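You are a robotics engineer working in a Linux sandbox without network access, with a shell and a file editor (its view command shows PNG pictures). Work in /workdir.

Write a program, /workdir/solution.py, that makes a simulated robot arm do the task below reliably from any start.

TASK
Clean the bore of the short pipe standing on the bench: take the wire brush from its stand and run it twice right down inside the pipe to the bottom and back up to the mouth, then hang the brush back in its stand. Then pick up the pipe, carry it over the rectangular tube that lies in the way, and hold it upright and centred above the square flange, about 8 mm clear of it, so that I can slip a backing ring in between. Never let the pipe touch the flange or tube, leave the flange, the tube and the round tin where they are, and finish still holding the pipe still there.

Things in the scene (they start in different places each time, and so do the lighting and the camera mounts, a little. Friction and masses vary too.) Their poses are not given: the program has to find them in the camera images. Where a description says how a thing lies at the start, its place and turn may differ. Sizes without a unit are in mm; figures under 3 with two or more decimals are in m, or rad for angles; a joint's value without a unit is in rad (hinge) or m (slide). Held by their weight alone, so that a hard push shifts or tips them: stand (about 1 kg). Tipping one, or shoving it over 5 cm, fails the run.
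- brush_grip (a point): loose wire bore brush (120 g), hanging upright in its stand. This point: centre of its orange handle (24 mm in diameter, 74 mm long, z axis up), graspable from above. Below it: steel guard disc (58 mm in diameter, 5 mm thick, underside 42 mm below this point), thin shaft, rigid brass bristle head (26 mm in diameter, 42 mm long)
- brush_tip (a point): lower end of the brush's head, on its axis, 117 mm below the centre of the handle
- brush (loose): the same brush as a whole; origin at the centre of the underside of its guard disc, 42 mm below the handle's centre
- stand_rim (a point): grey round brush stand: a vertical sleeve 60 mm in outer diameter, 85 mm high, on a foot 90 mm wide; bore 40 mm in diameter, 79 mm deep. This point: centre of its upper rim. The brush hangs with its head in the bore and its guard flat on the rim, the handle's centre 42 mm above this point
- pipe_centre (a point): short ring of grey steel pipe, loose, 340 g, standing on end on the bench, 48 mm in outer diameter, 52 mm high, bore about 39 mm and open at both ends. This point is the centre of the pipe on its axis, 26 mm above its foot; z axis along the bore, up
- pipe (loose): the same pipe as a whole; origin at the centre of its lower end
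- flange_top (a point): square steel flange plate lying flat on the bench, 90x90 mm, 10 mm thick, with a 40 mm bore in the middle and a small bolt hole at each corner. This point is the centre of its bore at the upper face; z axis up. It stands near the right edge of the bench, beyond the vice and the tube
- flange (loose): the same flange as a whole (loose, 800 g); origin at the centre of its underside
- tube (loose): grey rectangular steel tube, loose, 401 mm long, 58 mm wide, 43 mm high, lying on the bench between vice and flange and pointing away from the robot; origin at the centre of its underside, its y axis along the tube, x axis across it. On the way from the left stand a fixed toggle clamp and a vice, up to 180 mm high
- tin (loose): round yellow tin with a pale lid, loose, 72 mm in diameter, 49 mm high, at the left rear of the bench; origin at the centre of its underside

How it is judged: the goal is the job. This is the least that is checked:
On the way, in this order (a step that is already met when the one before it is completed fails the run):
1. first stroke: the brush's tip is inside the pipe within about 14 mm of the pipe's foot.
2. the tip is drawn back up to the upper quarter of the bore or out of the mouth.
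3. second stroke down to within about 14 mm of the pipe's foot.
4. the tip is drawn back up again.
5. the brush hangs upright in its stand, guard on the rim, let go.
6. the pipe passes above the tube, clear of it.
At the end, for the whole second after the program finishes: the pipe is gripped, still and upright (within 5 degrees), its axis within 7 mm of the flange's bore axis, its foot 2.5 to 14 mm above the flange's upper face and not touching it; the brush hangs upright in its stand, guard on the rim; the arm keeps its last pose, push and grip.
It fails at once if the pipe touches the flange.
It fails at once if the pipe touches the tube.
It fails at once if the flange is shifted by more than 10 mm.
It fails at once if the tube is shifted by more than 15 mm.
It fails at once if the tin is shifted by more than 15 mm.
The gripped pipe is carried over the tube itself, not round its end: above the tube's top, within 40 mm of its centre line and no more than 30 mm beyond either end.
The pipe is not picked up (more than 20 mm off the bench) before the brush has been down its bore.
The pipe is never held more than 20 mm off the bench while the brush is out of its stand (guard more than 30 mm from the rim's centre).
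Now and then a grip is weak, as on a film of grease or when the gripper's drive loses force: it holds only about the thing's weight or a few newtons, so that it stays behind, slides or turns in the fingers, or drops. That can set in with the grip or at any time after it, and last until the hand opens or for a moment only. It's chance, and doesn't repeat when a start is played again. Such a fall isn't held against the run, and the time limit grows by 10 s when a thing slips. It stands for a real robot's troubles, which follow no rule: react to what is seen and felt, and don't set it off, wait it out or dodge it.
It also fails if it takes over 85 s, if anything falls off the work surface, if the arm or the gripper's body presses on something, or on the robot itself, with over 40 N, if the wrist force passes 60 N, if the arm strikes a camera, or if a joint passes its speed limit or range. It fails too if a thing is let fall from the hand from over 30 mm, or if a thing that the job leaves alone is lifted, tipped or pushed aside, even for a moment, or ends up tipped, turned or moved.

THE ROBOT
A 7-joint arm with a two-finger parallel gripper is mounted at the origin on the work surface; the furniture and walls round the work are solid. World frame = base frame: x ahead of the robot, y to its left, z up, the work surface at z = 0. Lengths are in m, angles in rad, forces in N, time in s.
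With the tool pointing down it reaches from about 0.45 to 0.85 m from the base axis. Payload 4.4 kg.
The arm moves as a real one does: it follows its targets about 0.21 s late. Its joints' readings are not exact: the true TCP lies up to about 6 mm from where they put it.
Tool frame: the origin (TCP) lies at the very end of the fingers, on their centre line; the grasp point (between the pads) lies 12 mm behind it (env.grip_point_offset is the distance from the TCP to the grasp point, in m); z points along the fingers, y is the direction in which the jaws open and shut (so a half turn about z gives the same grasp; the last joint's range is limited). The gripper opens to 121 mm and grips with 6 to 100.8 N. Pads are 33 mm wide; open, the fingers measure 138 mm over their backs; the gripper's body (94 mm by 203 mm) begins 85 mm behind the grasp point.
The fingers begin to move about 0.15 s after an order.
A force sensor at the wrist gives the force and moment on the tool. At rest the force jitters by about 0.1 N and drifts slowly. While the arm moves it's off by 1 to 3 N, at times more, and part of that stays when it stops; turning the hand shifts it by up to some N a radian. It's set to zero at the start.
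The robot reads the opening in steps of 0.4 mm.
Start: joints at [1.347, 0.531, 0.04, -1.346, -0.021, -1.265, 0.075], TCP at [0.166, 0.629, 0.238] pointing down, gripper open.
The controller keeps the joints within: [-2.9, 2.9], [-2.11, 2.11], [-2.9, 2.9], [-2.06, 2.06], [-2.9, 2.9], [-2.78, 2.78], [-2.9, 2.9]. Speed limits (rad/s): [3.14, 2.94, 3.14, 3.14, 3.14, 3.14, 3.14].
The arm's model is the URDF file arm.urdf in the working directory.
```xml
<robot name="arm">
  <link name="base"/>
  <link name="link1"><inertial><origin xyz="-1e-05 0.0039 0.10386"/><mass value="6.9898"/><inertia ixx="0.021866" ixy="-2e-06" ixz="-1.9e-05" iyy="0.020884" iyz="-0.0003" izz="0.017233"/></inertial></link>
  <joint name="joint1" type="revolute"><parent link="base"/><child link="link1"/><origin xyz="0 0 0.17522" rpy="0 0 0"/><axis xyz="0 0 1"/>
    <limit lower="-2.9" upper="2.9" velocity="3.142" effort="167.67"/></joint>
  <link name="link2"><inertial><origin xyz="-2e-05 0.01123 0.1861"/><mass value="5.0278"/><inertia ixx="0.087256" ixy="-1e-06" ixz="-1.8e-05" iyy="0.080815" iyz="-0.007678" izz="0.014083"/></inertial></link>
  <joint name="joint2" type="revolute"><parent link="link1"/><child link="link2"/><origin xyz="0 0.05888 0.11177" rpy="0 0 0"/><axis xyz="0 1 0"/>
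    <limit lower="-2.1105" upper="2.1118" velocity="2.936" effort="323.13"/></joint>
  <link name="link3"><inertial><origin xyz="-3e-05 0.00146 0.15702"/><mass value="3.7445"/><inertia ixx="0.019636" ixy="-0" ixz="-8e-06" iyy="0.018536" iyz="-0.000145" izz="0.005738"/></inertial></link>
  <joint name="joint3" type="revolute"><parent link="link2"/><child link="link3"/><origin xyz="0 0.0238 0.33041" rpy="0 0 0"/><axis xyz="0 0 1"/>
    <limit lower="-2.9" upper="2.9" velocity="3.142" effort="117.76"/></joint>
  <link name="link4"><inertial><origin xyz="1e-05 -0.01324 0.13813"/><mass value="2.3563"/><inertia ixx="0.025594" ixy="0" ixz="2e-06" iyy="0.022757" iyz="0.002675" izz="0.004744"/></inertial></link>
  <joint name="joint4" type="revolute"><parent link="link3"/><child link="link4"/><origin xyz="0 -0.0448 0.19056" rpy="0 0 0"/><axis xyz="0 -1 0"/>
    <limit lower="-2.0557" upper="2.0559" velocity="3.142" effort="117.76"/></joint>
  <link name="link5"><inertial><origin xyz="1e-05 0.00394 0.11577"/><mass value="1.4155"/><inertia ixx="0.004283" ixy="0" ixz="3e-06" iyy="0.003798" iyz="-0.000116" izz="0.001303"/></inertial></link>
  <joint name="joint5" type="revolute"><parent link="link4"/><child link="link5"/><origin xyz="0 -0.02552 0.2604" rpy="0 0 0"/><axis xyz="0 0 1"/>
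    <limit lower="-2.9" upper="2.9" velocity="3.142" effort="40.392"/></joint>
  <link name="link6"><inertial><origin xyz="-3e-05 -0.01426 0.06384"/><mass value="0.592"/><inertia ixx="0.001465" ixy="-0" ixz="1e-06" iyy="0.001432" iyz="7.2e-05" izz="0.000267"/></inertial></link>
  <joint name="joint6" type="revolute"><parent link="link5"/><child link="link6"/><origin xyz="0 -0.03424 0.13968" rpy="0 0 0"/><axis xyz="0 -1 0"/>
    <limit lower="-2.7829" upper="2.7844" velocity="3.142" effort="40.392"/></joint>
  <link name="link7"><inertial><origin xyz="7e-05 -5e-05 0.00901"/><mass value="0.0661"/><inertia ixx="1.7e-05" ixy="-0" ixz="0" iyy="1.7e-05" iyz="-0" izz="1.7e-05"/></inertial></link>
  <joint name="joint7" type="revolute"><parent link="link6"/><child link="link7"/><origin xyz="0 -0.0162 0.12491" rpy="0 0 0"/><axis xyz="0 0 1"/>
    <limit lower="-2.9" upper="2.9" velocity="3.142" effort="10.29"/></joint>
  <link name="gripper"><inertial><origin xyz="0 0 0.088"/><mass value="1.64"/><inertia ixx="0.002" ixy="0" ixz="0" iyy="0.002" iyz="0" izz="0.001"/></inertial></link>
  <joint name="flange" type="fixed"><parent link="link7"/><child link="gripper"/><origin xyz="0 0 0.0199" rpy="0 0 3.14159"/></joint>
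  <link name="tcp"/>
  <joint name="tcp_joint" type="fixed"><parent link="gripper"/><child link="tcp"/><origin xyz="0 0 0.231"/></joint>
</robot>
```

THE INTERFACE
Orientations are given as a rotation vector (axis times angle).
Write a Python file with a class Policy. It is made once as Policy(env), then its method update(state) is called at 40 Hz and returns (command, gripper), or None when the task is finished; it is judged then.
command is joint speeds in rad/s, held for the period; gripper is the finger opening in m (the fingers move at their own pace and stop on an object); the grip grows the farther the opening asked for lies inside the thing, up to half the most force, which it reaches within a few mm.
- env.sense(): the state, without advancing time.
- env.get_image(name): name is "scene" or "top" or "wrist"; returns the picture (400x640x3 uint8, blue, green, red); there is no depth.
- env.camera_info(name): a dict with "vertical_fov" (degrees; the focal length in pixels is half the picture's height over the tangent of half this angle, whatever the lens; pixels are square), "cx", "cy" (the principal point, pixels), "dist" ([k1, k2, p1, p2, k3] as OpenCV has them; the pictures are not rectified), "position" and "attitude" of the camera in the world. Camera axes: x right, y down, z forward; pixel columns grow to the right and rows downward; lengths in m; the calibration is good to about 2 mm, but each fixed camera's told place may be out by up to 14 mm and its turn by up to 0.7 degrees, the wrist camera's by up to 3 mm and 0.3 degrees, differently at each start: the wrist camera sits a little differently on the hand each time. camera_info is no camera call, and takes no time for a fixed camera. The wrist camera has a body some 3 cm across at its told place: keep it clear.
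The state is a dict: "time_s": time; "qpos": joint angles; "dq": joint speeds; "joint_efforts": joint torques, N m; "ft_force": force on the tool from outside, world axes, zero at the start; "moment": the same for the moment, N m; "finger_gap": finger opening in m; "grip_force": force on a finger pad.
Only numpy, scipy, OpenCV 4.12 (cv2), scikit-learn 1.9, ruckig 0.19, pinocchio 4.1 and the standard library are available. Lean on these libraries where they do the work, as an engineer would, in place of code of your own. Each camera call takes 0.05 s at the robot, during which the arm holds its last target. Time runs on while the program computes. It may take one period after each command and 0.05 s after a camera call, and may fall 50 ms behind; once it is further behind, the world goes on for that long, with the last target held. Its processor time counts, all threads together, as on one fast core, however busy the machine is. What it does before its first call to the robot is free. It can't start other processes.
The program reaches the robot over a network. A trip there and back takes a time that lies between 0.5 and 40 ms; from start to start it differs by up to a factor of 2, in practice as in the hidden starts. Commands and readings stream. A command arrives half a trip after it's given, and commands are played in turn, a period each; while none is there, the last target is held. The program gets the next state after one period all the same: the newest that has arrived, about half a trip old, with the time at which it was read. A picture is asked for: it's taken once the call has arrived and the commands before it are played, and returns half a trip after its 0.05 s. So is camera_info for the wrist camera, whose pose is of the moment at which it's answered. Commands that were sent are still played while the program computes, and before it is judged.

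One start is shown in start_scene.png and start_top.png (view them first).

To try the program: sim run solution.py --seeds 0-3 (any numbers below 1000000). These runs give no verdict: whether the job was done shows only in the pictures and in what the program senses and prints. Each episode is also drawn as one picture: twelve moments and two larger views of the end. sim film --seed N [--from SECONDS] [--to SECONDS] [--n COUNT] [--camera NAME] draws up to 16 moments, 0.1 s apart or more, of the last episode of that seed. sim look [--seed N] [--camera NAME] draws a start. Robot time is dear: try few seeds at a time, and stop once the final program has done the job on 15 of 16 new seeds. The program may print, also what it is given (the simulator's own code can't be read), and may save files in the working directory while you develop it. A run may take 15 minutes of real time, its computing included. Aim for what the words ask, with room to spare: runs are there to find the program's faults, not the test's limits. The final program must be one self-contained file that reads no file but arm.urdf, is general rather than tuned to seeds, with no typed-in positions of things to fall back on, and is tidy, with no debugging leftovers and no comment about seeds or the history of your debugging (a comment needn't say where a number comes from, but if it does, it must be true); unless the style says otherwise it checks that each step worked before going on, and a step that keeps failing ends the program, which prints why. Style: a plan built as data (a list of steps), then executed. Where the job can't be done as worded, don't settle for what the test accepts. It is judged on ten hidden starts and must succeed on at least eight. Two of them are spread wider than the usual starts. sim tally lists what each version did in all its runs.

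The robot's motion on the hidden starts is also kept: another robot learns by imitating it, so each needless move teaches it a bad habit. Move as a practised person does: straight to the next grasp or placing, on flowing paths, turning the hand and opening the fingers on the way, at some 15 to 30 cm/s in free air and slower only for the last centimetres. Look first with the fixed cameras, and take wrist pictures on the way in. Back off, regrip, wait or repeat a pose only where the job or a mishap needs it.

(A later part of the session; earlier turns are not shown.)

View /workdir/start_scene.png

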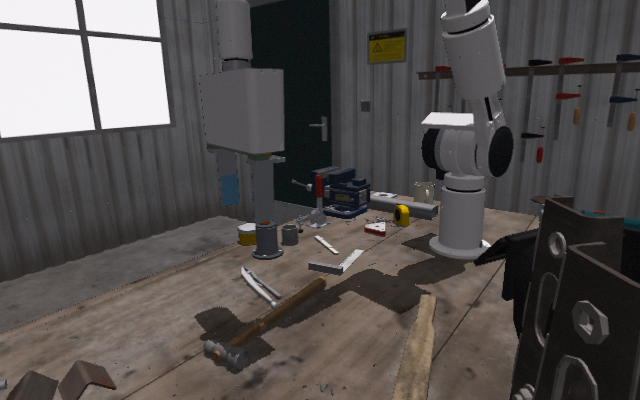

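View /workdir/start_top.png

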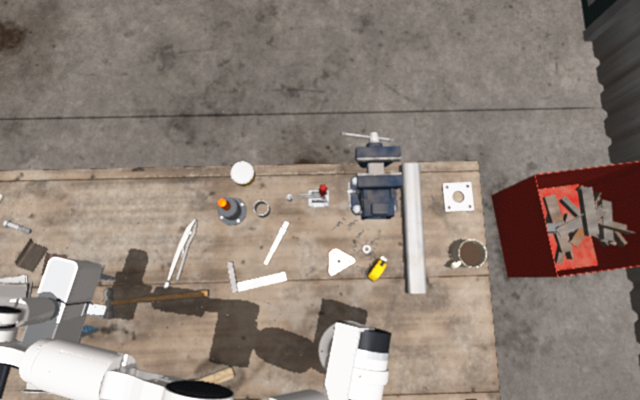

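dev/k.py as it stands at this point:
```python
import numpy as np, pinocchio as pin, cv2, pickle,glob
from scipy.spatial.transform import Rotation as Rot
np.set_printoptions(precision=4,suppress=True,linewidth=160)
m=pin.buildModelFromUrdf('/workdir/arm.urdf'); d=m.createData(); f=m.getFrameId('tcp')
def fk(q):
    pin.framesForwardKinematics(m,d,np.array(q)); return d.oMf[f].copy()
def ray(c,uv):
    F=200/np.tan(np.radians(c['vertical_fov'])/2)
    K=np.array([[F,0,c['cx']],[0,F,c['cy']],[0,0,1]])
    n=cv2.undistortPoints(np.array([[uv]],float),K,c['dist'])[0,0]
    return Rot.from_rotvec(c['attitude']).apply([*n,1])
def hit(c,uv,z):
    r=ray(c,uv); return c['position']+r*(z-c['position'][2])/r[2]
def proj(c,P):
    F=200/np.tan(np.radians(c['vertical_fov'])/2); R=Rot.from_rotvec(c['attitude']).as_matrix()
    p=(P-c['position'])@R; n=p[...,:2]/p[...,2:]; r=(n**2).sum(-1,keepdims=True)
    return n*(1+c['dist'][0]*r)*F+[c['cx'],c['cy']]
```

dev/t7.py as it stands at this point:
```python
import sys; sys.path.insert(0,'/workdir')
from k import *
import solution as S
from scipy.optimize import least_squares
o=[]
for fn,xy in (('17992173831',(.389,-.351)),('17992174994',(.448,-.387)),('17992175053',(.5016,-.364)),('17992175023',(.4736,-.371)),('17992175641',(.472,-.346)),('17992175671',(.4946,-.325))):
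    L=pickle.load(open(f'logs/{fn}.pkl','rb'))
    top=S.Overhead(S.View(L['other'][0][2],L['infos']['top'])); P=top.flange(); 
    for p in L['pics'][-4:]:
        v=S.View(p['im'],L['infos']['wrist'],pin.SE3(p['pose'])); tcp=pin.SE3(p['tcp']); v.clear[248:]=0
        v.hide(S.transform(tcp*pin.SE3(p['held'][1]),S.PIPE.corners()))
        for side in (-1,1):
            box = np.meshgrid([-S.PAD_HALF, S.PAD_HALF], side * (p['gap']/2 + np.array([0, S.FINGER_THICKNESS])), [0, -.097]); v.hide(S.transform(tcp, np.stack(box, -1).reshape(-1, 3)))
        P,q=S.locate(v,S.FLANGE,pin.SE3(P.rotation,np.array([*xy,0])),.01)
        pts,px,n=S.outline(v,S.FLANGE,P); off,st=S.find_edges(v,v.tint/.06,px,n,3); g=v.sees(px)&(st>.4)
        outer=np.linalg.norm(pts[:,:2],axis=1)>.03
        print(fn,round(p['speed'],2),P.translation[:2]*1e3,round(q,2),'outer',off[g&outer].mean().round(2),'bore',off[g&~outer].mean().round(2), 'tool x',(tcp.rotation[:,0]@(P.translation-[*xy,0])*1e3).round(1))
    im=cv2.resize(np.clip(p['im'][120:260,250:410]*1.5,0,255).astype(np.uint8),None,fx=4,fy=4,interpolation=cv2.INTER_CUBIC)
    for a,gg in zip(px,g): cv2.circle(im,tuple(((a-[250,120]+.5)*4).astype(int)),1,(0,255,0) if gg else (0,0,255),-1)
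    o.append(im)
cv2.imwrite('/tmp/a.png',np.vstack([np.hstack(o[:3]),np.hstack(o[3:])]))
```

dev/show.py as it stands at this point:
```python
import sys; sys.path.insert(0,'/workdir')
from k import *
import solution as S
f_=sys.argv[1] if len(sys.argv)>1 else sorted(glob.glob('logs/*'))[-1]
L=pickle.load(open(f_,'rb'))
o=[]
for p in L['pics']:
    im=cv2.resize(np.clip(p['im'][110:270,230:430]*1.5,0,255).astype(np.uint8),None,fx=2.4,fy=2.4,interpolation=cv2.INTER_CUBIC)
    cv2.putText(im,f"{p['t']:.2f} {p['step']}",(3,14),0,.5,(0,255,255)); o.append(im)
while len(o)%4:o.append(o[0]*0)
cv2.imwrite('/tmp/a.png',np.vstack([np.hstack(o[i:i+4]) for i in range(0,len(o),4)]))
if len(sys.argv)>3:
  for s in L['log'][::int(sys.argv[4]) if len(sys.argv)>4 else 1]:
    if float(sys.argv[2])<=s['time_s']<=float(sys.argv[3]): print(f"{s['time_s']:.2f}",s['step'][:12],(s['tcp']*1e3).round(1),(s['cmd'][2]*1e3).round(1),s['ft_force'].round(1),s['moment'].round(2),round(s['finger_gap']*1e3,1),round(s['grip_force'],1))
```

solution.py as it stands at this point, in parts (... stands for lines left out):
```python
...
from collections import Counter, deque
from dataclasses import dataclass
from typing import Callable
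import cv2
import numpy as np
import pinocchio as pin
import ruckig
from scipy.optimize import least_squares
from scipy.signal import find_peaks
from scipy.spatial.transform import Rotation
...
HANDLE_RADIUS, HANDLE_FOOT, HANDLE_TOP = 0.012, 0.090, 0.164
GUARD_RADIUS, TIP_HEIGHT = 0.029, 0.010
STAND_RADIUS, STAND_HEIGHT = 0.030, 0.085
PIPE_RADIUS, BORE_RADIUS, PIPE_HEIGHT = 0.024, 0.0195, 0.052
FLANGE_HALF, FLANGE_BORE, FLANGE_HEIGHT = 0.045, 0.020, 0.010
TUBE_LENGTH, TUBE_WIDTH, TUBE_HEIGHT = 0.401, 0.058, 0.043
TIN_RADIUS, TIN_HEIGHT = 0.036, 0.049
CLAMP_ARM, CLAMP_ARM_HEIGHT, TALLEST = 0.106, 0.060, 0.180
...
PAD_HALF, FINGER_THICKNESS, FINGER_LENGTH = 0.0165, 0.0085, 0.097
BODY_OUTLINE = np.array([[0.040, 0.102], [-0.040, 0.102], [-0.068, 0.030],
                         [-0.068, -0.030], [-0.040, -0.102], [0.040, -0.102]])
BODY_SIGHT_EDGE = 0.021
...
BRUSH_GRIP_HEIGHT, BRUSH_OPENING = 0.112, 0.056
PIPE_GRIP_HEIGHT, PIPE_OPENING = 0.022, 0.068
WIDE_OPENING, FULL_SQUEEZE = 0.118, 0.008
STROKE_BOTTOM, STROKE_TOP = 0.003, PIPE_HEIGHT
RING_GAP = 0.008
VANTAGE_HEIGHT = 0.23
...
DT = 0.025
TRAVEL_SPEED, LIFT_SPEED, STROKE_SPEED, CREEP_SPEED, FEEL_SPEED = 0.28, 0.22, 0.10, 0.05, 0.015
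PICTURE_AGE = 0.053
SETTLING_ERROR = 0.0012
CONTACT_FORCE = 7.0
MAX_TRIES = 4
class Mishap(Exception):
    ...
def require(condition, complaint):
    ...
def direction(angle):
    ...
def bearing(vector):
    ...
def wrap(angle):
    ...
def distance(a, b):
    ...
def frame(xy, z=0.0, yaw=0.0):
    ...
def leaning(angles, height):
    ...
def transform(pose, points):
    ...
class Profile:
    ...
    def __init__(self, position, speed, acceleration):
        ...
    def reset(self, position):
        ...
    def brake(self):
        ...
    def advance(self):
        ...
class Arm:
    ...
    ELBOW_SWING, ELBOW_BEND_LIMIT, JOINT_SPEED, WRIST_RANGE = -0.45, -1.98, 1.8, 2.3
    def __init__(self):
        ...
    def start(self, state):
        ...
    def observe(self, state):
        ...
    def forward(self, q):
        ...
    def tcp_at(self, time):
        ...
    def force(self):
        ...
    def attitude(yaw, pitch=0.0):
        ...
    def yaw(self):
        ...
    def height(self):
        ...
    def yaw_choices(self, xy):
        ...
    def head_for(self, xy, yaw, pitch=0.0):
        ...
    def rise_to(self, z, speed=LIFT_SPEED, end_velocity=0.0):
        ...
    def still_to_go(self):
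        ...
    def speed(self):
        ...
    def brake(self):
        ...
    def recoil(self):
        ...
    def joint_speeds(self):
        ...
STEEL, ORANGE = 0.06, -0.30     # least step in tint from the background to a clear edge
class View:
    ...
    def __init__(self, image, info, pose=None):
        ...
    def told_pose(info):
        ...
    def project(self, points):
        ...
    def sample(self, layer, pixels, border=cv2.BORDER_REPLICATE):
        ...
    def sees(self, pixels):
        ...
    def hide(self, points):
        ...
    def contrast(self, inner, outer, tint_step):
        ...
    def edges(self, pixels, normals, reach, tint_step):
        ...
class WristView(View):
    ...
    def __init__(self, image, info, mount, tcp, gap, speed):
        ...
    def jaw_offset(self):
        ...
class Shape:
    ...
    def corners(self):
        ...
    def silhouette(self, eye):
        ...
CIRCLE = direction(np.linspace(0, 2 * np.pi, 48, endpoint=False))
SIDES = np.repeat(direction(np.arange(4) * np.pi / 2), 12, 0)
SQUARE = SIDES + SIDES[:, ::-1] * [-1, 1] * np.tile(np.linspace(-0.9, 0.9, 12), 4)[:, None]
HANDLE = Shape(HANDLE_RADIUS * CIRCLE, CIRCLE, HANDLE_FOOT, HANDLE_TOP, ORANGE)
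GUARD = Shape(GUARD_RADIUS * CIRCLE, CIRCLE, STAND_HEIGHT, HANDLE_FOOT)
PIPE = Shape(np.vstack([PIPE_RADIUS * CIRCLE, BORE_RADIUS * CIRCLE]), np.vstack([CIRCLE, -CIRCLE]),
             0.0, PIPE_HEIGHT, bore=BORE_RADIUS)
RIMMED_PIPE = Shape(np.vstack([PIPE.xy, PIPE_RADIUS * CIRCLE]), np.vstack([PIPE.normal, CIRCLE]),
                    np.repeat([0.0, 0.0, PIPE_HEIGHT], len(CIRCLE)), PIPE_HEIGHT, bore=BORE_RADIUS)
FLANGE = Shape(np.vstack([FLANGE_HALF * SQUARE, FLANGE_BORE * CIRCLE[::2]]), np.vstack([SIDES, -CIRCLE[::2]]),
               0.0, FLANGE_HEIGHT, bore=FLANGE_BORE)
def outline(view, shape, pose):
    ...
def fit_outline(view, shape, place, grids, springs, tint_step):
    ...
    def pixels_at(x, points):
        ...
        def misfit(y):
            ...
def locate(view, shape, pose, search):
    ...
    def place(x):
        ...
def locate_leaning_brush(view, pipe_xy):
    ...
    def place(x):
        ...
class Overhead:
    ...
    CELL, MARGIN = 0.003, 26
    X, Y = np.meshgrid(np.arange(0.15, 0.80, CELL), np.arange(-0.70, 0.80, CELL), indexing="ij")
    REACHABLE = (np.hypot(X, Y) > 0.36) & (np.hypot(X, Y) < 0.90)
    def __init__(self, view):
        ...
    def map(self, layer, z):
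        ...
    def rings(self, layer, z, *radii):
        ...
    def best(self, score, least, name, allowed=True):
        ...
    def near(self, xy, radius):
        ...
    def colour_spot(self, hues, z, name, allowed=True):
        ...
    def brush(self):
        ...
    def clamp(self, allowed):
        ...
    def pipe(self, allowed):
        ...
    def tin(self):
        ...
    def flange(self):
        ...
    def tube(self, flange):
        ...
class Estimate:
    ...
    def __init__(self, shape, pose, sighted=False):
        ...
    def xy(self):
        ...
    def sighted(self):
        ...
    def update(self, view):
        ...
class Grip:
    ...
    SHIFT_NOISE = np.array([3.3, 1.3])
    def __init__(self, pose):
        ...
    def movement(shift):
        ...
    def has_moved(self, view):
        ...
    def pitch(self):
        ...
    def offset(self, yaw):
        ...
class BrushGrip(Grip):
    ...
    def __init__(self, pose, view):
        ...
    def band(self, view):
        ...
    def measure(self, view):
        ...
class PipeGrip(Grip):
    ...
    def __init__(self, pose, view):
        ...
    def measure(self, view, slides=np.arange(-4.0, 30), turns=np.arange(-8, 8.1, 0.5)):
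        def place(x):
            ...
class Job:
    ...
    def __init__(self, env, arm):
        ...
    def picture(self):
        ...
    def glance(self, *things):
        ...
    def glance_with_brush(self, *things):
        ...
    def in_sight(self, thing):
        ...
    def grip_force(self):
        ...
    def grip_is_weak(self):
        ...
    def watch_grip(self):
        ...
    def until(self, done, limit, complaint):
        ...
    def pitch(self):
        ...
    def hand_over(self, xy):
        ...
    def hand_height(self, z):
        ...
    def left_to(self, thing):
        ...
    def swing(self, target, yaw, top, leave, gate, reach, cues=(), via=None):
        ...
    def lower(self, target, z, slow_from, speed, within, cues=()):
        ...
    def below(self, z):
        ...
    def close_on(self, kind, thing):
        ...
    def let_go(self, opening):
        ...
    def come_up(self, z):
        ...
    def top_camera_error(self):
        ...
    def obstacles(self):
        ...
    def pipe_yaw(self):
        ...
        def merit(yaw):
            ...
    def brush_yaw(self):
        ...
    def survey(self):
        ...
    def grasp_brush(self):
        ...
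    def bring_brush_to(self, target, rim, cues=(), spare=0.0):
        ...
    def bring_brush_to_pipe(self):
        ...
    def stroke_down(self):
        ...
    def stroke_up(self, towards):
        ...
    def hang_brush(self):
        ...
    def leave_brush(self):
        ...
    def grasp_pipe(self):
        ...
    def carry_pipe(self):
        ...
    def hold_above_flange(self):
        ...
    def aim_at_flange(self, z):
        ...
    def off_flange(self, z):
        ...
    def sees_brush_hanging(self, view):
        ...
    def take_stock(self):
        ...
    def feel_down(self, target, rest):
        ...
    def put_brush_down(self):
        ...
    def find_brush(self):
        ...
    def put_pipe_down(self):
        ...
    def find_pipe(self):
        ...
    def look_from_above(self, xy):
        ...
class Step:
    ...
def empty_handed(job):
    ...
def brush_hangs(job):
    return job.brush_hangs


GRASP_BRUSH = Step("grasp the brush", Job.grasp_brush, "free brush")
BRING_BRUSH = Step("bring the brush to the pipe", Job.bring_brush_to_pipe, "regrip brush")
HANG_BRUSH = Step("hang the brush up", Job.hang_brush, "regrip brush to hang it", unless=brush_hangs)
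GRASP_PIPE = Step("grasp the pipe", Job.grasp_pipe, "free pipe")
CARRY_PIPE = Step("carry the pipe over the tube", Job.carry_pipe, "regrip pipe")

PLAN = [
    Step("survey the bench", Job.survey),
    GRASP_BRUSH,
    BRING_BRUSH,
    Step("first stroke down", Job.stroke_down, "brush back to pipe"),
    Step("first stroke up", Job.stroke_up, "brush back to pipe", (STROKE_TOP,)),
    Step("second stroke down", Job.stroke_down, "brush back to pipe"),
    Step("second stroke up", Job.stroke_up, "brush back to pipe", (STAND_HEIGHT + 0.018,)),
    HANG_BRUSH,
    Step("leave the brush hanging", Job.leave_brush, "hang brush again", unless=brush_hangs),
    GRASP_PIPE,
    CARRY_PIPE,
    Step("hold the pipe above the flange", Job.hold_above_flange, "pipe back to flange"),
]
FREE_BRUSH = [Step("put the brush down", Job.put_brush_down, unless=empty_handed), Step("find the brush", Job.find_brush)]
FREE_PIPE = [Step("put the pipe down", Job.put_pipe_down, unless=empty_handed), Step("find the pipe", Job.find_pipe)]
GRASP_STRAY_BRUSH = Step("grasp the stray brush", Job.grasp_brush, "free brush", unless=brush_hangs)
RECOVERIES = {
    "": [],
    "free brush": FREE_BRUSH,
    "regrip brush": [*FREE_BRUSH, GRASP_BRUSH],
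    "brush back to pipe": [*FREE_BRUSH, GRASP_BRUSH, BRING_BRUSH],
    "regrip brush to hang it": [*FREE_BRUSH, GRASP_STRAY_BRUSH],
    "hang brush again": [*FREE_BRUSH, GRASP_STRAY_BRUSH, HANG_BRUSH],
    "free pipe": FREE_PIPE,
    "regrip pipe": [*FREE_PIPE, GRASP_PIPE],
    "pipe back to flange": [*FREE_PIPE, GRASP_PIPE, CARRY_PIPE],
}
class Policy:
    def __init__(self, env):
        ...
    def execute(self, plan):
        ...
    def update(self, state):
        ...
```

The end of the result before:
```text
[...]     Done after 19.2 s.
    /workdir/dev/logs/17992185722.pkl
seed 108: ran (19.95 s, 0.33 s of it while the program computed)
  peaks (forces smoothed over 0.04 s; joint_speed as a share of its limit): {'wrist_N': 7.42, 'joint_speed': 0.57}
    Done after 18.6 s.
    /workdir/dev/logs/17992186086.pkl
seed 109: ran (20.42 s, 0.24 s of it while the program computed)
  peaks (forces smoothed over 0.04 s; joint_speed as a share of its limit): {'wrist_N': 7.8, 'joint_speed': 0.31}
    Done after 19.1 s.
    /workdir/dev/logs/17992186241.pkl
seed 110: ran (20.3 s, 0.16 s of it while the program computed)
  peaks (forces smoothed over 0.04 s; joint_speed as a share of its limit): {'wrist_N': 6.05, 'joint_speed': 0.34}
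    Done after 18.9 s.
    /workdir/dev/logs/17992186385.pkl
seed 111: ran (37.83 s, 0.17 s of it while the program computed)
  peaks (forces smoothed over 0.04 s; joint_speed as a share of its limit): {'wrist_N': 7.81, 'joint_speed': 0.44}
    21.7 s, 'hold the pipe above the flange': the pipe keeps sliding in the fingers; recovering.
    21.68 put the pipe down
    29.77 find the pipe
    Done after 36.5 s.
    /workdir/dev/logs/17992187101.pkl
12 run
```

```bash
cd /workdir/dev; python3 show.py logs/17992185396.pkl; cp /tmp/a.png /tmp/b.png; python3 show.py logs/17992187101.pkl 18 21.8 4;  python3 show.py logs/17992187118.pkl 28.3 29.2 1; python3 show.py logs/17992187118.pkl 17 19.8 4; python3 - <<'E'
import sys; sys.path.insert(0,'/workdir')
from k import *
import solution as S
o=[]
for fn in ('17992187118','17992187101'):
    L=pickle.load(open(f'logs/{fn}.pkl','rb')); prev=None
    for p in L['pics']:
        if p['held'] and p['held'][0]=='pipe' or p['step']=='grasp the pipe' and p['gap']<.05:
            print(fn,round(p['t'],1),p['step'],p['held'] and (p['held'][1][:3,3]*1e3,np.degrees(p['held'][1][0,2])))
            im=cv2.resize(np.clip(p['im'][170:260,275:385]*1.5,0,255).astype(np.uint8),None,fx=2.5,fy=2.5,interpolation=cv2.INTER_CUBIC); cv2.putText(im,f"{p['t']:.2f}",(3,14),0,.5,(0,255,255));o.append(im)
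while len(o)%7:o.append(o[0]*0)
cv2.imwrite('/tmp/a.png',np.vstack([np.hstack(o[i:i+7]) for i in range(0,len(o),7)]))
E
```

View /tmp/a.png

View /tmp/b.png

```text
18.10 carry the pi [ 495.1 -226.2  229.2] 227.0 [-0.8 -4.7 -3.8] [-0.27 -0.01 -0.  ] 47.3 50.3
18.20 carry the pi [ 494.6 -247.   229. ] 222.3 [-1.7  0.3 -5. ] [ 0.12  0.07 -0.  ] 47.3 50.3
18.30 carry the pi [ 495.9 -270.   228.5] 208.8 [-1.2  0.  -4. ] [0.11 0.02 0.01] 47.3 50.3
18.40 carry the pi [ 498.  -296.1  223.4] 188.0 [ 0.2 -0.8 -2.9] [-0.04 -0.09 -0.  ] 47.3 50.4
18.50 carry the pi [ 499.4 -322.   211.3] 166.0 [-0.5 -0.9 -2.6] [-0.05  0.    0.  ] 47.3 50.3
18.60 carry the pi [ 501.  -345.   193.2] 144.0 [-0.4 -1.4 -2.6] [-0.16 -0.02  0.  ] 47.3 50.3
18.70 hold the pip [ 502.4 -361.8  172.3] 122.0 [-1.  -1.2 -4.5] [-0.2  0.  -0. ] 47.3 50.3
18.80 hold the pip [ 504.3 -371.9  150.9] 100.0 [ 0.1 -1.8 -4.8] [-0.17 -0.05 -0.  ] 47.3 50.3
18.90 hold the pip [ 505.8 -376.2  129.3] 78.4 [-0.1  0.3 -4.8] [-0.07 -0.02  0.  ] 47.3 50.3
19.00 hold the pip [ 506.6 -377.8   97.1] 61.8 [ 0.2 -1.8 -4.9] [-0.01 -0.01  0.  ] 47.3 50.3
19.15 hold the pip [ 506.2 -377.8   79.5] 54.2 [-0.3 -0.1 -4.8] [ 0.03  0.01 -0.  ] 47.3 50.3
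19.25 hold the pip [ 506.4 -378.    67.3] 52.9 [-0.2 -1.5 -5.1] [ 0.01 -0.02  0.01] 47.3 50.3
19.35 hold the pip [ 506.2 -378.    59.7] 50.2 [-0.8 -0.4 -4.4] [0.02 0.01 0.  ] 47.3 50.3
19.45 hold the pip [ 506.4 -378.2   55.7] 45.2 [-0.9 -0.8 -3.7] [ 0.02  0.   -0.  ] 47.3 50.3
19.55 hold the pip [ 506.6 -378.4   51.9] 40.4 [-0.7 -0.2 -3.7] [ 0.01 -0.02 -0.  ] 47.3 50.3
19.65 hold the pip [ 506.3 -378.6   47.2] 38.9 [-0.7 -0.6 -3.8] [ 0.01 -0.02 -0.  ] 47.3 50.3
19.75 hold the pip [ 505.8 -378.5   42.8] 38.9 [-0.5 -0.7 -5. ] [ 0.02 -0.   -0.01] 47.3 50.3
19.85 hold the pip [ 505.5 -378.4   40.5] 38.9 [-0.9 -0.3 -4.3] [ 0.02 -0.01  0.  ] 47.3 50.3
19.95 hold the pip [ 505.6 -378.6   39.9] 38.9 [-0.4 -0.6 -3.6] [ 0.02 -0.    0.  ] 47.3 50.3
20.10 hold the pip [ 505.7 -378.7   39.8] 40.4 [-0.6 -0.7 -3.8] [ 0.02 -0.01 -0.  ] 47.3 50.3
20.20 hold the pip [ 505.3 -378.7   39.5] 48.4 [-0.2 -0.7 -4.5] [-0.01 -0.06 -0.  ] 47.3 50.3
20.30 hold the pip [ 503.9 -378.4   41.1] 58.4 [-0.8 -1.5 -5.2] [0.02 0.   0.  ] 47.3 50.3
20.40 hold the pip [ 503.4 -378.4   47.6] 66.2 [-1.  -1.2 -5.3] [0.05 0.05 0.01] 47.3 50.3
20.50 hold the pip [ 504.  -378.2   56.7] 67.6 [-0.1 -1.  -3.4] [0.13 0.07 0.  ] 47.3 50.3
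20.60 hold the pip [ 504.6 -377.7   63.9] 67.6 [ 0.3 -0.2 -3.2] [ 0.23  0.12 -0.  ] 47.3 50.4
20.70 hold the pip [ 504.8 -376.9   67.5] 67.6 [-0.8 -0.4 -3. ] [0.33 0.17 0.01] 47.3 50.3
20.80 hold the pip [ 504.7 -376.6   68.4] 67.6 [-0.7  0.1 -3.6] [0.35 0.21 0.01] 47.3 50.3
20.96 hold the pip [ 504.4 -377.    67.8] 66.1 [-0.7 -0.8 -3.7] [ 0.36  0.21 -0.  ] 47.3 50.3
21.06 hold the pip [ 504.4 -377.2   67.6] 58.2 [-0.9 -0.4 -3.8] [0.4  0.24 0.01] 47.3 50.4
21.16 hold the pip [ 505.4 -377.7   65.6] 48.2 [ 0.3 -0.6 -2.8] [0.34 0.2  0.01] 47.3 50.3
21.26 hold the pip [ 506.  -377.9   59.3] 40.4 [-0.3 -0.2 -2.9] [0.31 0.16 0.01] 47.3 50.3
21.36 hold the pip [ 505.7 -378.5   50.5] 38.9 [-0.1 -0.5 -4.7] [0.22 0.12 0.01] 47.3 50.3
21.46 hold the pip [ 505.1 -379.1   43.2] 38.9 [-0.9 -0.5 -4.5] [ 0.12  0.06 -0.  ] 47.3 50.3
21.56 hold the pip [ 504.9 -379.7   39.5] 38.9 [-0.3 -0.9 -4.6] [0.05 0.01 0.  ] 47.3 50.3
21.66 hold the pip [ 504.8 -379.8   38.5] 38.9 [-0.4 -0.9 -4.2] [0.02 0.01 0.01] 47.3 50.3
28.30 grasp the pi [438.3 243.3  22.2] 20.8 [-0.1 -1.3  0.1] [0.   0.01 0.02] 59.1 0.0
28.32 grasp the pi [438.4 243.4  22.1] 20.8 [ 0.1 -1.3  0.2] [0.   0.   0.02] 55.1 0.0
28.35 grasp the pi [438.4 243.4  22. ] 20.8 [ 0.2 -1.3  0.1] [0.01 0.   0.03] 51.6 0.0
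28.38 carry the pi [438.5 243.5  21.8] 20.8 [-0.7 -1.3  1.3] [-0.06  0.33  0.02] 47.6 13.7
28.46 carry the pi [438.5 243.5  21.8] 21.0 [-0.5 -2.3  4.3] [-0.24  0.22  0.01] 47.3 50.4
28.48 carry the pi [438.5 243.5  21.8] 21.4 [-0.6 -2.3  4.7] [-0.25  0.23  0.01] 47.3 50.4
28.51 carry the pi [438.5 243.5  21.8] 22.3 [-0.8 -2.4  5.8] [-0.28  0.27  0.  ] 47.3 50.4
28.53 carry the pi [438.5 243.5  21.8] 23.7 [-0.8 -2.5  6.4] [-0.29  0.3   0.01] 47.3 50.4
28.56 carry the pi [438.5 243.5  21.8] 25.7 [-0.5 -1.6  3.7] [-0.15  0.27  0.03] 47.3 50.4
28.58 carry the pi [438.5 243.6  21.8] 28.2 [-0.3 -1.4  0.9] [-0.06  0.12  0.04] 47.6 21.1
28.61 put the pipe [438.3 242.9  23.4] 31.3 [ 0.4 -1.6  0.6] [-0.07  0.01  0.03] 47.6 10.5
28.75 put the pipe [438.1 242.7  24.1] 34.8 [-0.2 -1.5 -1.1] [-0.   -0.05  0.02] 47.6 7.0
28.77 put the pipe [438.1 242.7  24.8] 38.5 [ 0.3 -1.5 -0.9] [ 0.03 -0.05  0.03] 47.6 7.0
28.80 put the pipe [438.1 242.6  25.5] 42.5 [ 0.4 -1.  -1. ] [ 0.03 -0.05  0.04] 47.6 7.0
28.82 put the pipe [438.1 242.6  26.4] 46.4 [ 0.2 -1.4 -1.6] [ 0.05 -0.04  0.04] 47.6 7.0
28.85 put the pipe [438.1 242.5  27.4] 50.1 [ 0.  -1.  -1.5] [ 0.05 -0.07  0.03] 47.6 7.0
28.88 put the pipe [438.1 242.4  28.7] 53.6 [ 0.5 -0.6 -1.9] [ 0.05 -0.09  0.03] 47.6 7.0
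28.90 put the pipe [438.1 242.3  30.4] 56.7 [ 0.4 -1.3 -1.3] [ 0.02 -0.07  0.03] 47.6 7.0
28.93 put the pipe [438.1 242.3  32.5] 59.2 [ 0.4 -2.  -1.3] [ 0.02 -0.06  0.03] 47.6 7.0
28.95 put the pipe [438.2 242.4  35. ] 61.2 [-0.  -2.3 -0.9] [-0.01 -0.01  0.02] 47.6 7.0
28.98 put the pipe [438.2 242.5  37.8] 62.6 [-0.  -2.2 -0.7] [-0.01  0.06  0.03] 47.6 7.0
29.00 put the pipe [438.3 242.7  40.7] 63.5 [-1.  -1.4 -1. ] [-0.    0.11  0.01] 47.6 7.0
29.02 put the pipe [438.3 242.9  43.8] 63.8 [-0.4 -1.4 -0.6] [-0.01  0.14  0.03] 47.3 7.0
29.05 put the pipe [438.5 243.1  46.9] 63.8 [-0.8 -2.3 -0.2] [-0.02  0.13  0.01] 46.9 6.7
29.07 find the pip [438.6 243.4  49.8] 57.9 [-1.1 -1.6  1.3] [-0.    0.07  0.02] 44.4 0.0
29.10 find the pip [439.  243.7  52.6] 58.0 [-0.4 -2.1  1.7] [-0.01  0.03  0.02] 42.6 0.0
29.12 find the pip [439.3 244.   55.1] 58.5 [-1.1 -2.2  1.5] [ 0.01 -0.01  0.01] 41.5 0.0
29.15 find the pip [439.5 244.3  57.1] 59.3 [-0.6 -2.   1.6] [ 0.01 -0.01  0.  ] 40.8 0.0
29.18 find the pip [439.8 244.6  58.5] 60.8 [-0.2 -1.9  1.7] [ 0.02 -0.    0.02] 40.5 0.0
29.20 find the pip [439.9 244.7  59.4] 62.7 [-0.3 -1.4  1.7] [ 0.01 -0.02  0.01] 40.5 0.0
17.05 hold the pip [ 444.8 -358.7  168.6] 116.4 [-1.1 -1.7 -2. ] [-0.12  0.03  0.02] 47.3 50.4
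17.15 hold the pip [ 446.4 -365.4  147.3] 94.4 [ 0.6 -2.8 -2.7] [-0.07 -0.01  0.04] 47.3 50.4
17.25 hold the pip [ 447.  -367.8  125.6] 73.4 [ 0.2 -1.5 -3.1] [-0.02  0.01  0.02] 47.3 50.4
17.42 hold the pip [ 447.5 -368.7   90.3] 59.0 [ 1.  -1.1 -4.9] [ 0.   -0.03  0.02] 47.3 50.4
17.52 hold the pip [ 446.9 -368.6   75.3] 53.4 [ 0.3 -0.7 -3.6] [0.04 0.04 0.02] 47.3 50.4
17.62 hold the pip [ 447.2 -369.1   65.1] 52.6 [-0.3 -0.9 -3.3] [ 0.01 -0.01  0.02] 47.3 50.4
17.72 hold the pip [ 447.  -369.3   58.6] 48.8 [-0.3 -1.  -3.7] [0.01 0.02 0.03] 47.3 50.4
17.82 hold the pip [ 447.1 -369.6   54.9] 43.8 [-0.3 -1.4 -2.5] [0.01 0.03 0.03] 47.3 50.4
17.92 hold the pip [ 447.3 -369.7   51. ] 39.5 [ 0.4 -1.  -3. ] [0.01 0.01 0.03] 47.3 50.4
18.02 hold the pip [ 447.1 -369.6   46.1] 38.9 [-0.1 -1.3 -2.7] [0.02 0.01 0.03] 47.3 50.4
18.12 hold the pip [ 446.6 -369.5   42.1] 38.9 [-0.2 -1.5 -3.3] [0.03 0.02 0.04] 47.3 50.4
18.22 hold the pip [ 446.5 -369.5   40.2] 38.9 [-0.3 -1.3 -3. ] [0.02 0.01 0.03] 47.3 50.4
18.32 hold the pip [ 446.8 -369.6   39.6] 38.9 [-0.1 -1.4 -3. ] [ 0.03 -0.    0.03] 47.3 50.4
18.48 hold the pip [ 446.8 -369.6   39.5] 41.2 [ 0.1 -1.4 -3. ] [0.02 0.   0.02] 47.3 50.4
18.57 hold the pip [ 446.7 -369.5   39.5] 44.2 [-0.2 -1.7 -3.5] [-0.   -0.02  0.02] 47.3 50.4
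18.68 hold the pip [ 446.2 -368.5   40.9] 44.3 [-0.3 -0.6 -3. ] [0.05 0.05 0.04] 47.3 50.4
18.77 hold the pip [ 446.9 -369.    43.4] 44.3 [-0.1 -1.  -2. ] [-0.03 -0.01  0.03] 47.3 50.4
18.88 hold the pip [ 446.7 -370.1   44.4] 44.3 [ 0.3 -1.2 -2.8] [-0.11  0.01  0.02] 47.3 50.4
18.98 hold the pip [ 446.1 -370.3   44.4] 44.3 [ 0.  -1.2 -3.4] [-0.12  0.03  0.03] 47.3 50.4
19.13 hold the pip [ 446.3 -369.8   44.5] 42.9 [-0.3 -1.4 -3.4] [-0.11 -0.    0.02] 47.3 50.4
19.23 hold the pip [ 446.5 -369.7   44.6] 39.3 [-0.3 -1.  -3.1] [-0.09  0.01  0.03] 47.3 50.4
19.33 hold the pip [ 447.  -370.7   43.3] 38.9 [ 0.9 -1.7 -3.2] [-0.14 -0.04  0.03] 47.3 50.4
19.43 hold the pip [ 446.3 -371.    40.6] 38.9 [-0.1 -2.5 -3.3] [-0.11  0.03  0.03] 47.3 50.4
19.53 hold the pip [ 446.  -370.    39.1] 38.9 [-0.6 -1.3 -3.8] [-0.    0.01  0.02] 47.3 50.4
19.63 hold the pip [ 446.7 -369.4   39.3] 38.9 [-0.3 -1.2 -3.3] [ 0.06 -0.02  0.02] 47.3 50.4
19.73 put the pipe [ 446.8 -370.    39.3] 38.9 [-0.3 -1.  -3.1] [ 0.03 -0.01  0.02] 47.3 50.4
17992187118 13.7 grasp the pipe None
17992187118 16.3 carry the pipe over the tube (array([-0.0776, -0.    , 22.0605]), np.float64(0.040028132872391736))
17992187118 17.4 hold the pipe above the flange (array([-0.0776,  0.    , 22.0605]), np.float64(0.040028132872391736))
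17992187118 18.4 hold the pipe above the flange (array([-0.0776,  0.    , 22.0605]), np.float64(0.040028132872391736))
17992187118 19.1 hold the pipe above the flange (array([ 2.0711,  0.    , 27.4295]), np.float64(-3.281790469806791))
17992187118 19.8 hold the pipe above the flange (array([-0.0776,  0.    , 22.0605]), np.float64(0.040028132872391736))
17992187118 19.9 put the pipe down (array([ 1.5298,  0.    , 26.1352]), np.float64(-2.44496134841851))
17992187118 25.0 put the pipe down (array([-0.0776,  0.    , 22.0605]), np.float64(0.040028132872391736))
17992187118 28.4 grasp the pipe None
17992187118 28.7 put the pipe down (array([ 0.8417, -0.    , 21.8422]), np.float64(-0.046180802942053345))
17992187118 28.7 put the pipe down (array([ 0.8417,  0.    , 21.8422]), np.float64(-0.046180802942053345))
17992187118 31.1 grasp the pipe None
17992187118 33.7 carry the pipe over the tube (array([ 0.5946, -0.    , 21.9196]), np.float64(-0.034220468229663153))
17992187118 34.7 hold the pipe above the flange (array([ 0.5946,  0.    , 21.9196]), np.float64(-0.034220468229663153))
17992187118 35.7 hold the pipe above the flange (array([ 0.5946,  0.    , 21.9196]), np.float64(-0.034220468229663153))
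17992187118 36.4 hold the pipe above the flange (array([ 2.3919,  0.    , 27.8198]), np.float64(-2.8244200366550336))
17992187118 37.1 hold the pipe above the flange (array([ 0.5946,  0.    , 21.9196]), np.float64(-0.034220468229663153))
17992187118 37.1 put the pipe down (array([ 2.8728,  0.    , 29.0196]), np.float64(-3.5713710906589697))
17992187118 42.2 put the pipe down (array([ 0.5946,  0.    , 21.9196]), np.float64(-0.034220468229663153))
17992187118 45.7 grasp the pipe None
17992187118 48.3 carry the pipe over the tube (array([ 0.6214, -0.    , 21.844 ]), np.float64(-0.04641637564384167))
17992187118 49.3 hold the pipe above the flange (array([ 0.6214,  0.    , 21.844 ]), np.float64(-0.04641637564384167))
17992187118 50.3 hold the pipe above the flange (array([ 0.6214,  0.    , 21.844 ]), np.float64(-0.04641637564384167))
17992187101 15.4 grasp the pipe None
17992187101 18.1 carry the pipe over the tube (array([ 0.3238, -0.    , 22.149 ]), np.float64(0.07805155994819486))
17992187101 19.1 hold the pipe above the flange (array([ 0.3238,  0.    , 22.149 ]), np.float64(0.07805155994819486))
17992187101 20.0 hold the pipe above the flange (array([ 0.3238,  0.    , 22.149 ]), np.float64(0.07805155994819486))
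17992187101 20.9 hold the pipe above the flange (array([-5.1994,  0.    , 50.6329]), np.float64(8.590176174921739))
17992187101 21.7 hold the pipe above the flange (array([ 0.3238,  0.    , 22.149 ]), np.float64(0.07805155994819486))
17992187101 21.8 put the pipe down (array([-5.5084,  0.    , 49.2926]), np.float64(9.066051005811323))
17992187101 26.7 put the pipe down (array([-5.2651,  0.    , 48.6183]), np.float64(8.691387749318933))
17992187101 31.9 grasp the pipe None
17992187101 34.5 carry the pipe over the tube (array([ 0.2577,  0.    , 21.953 ]), np.float64(0.06244295907818111))
17992187101 35.5 hold the pipe above the flange (array([ 0.2577,  0.    , 21.953 ]), np.float64(0.06244295907818111))
17992187101 36.5 hold the pipe above the flange (array([ 0.2577,  0.    , 21.953 ]), np.float64(0.06244295907818111))
```

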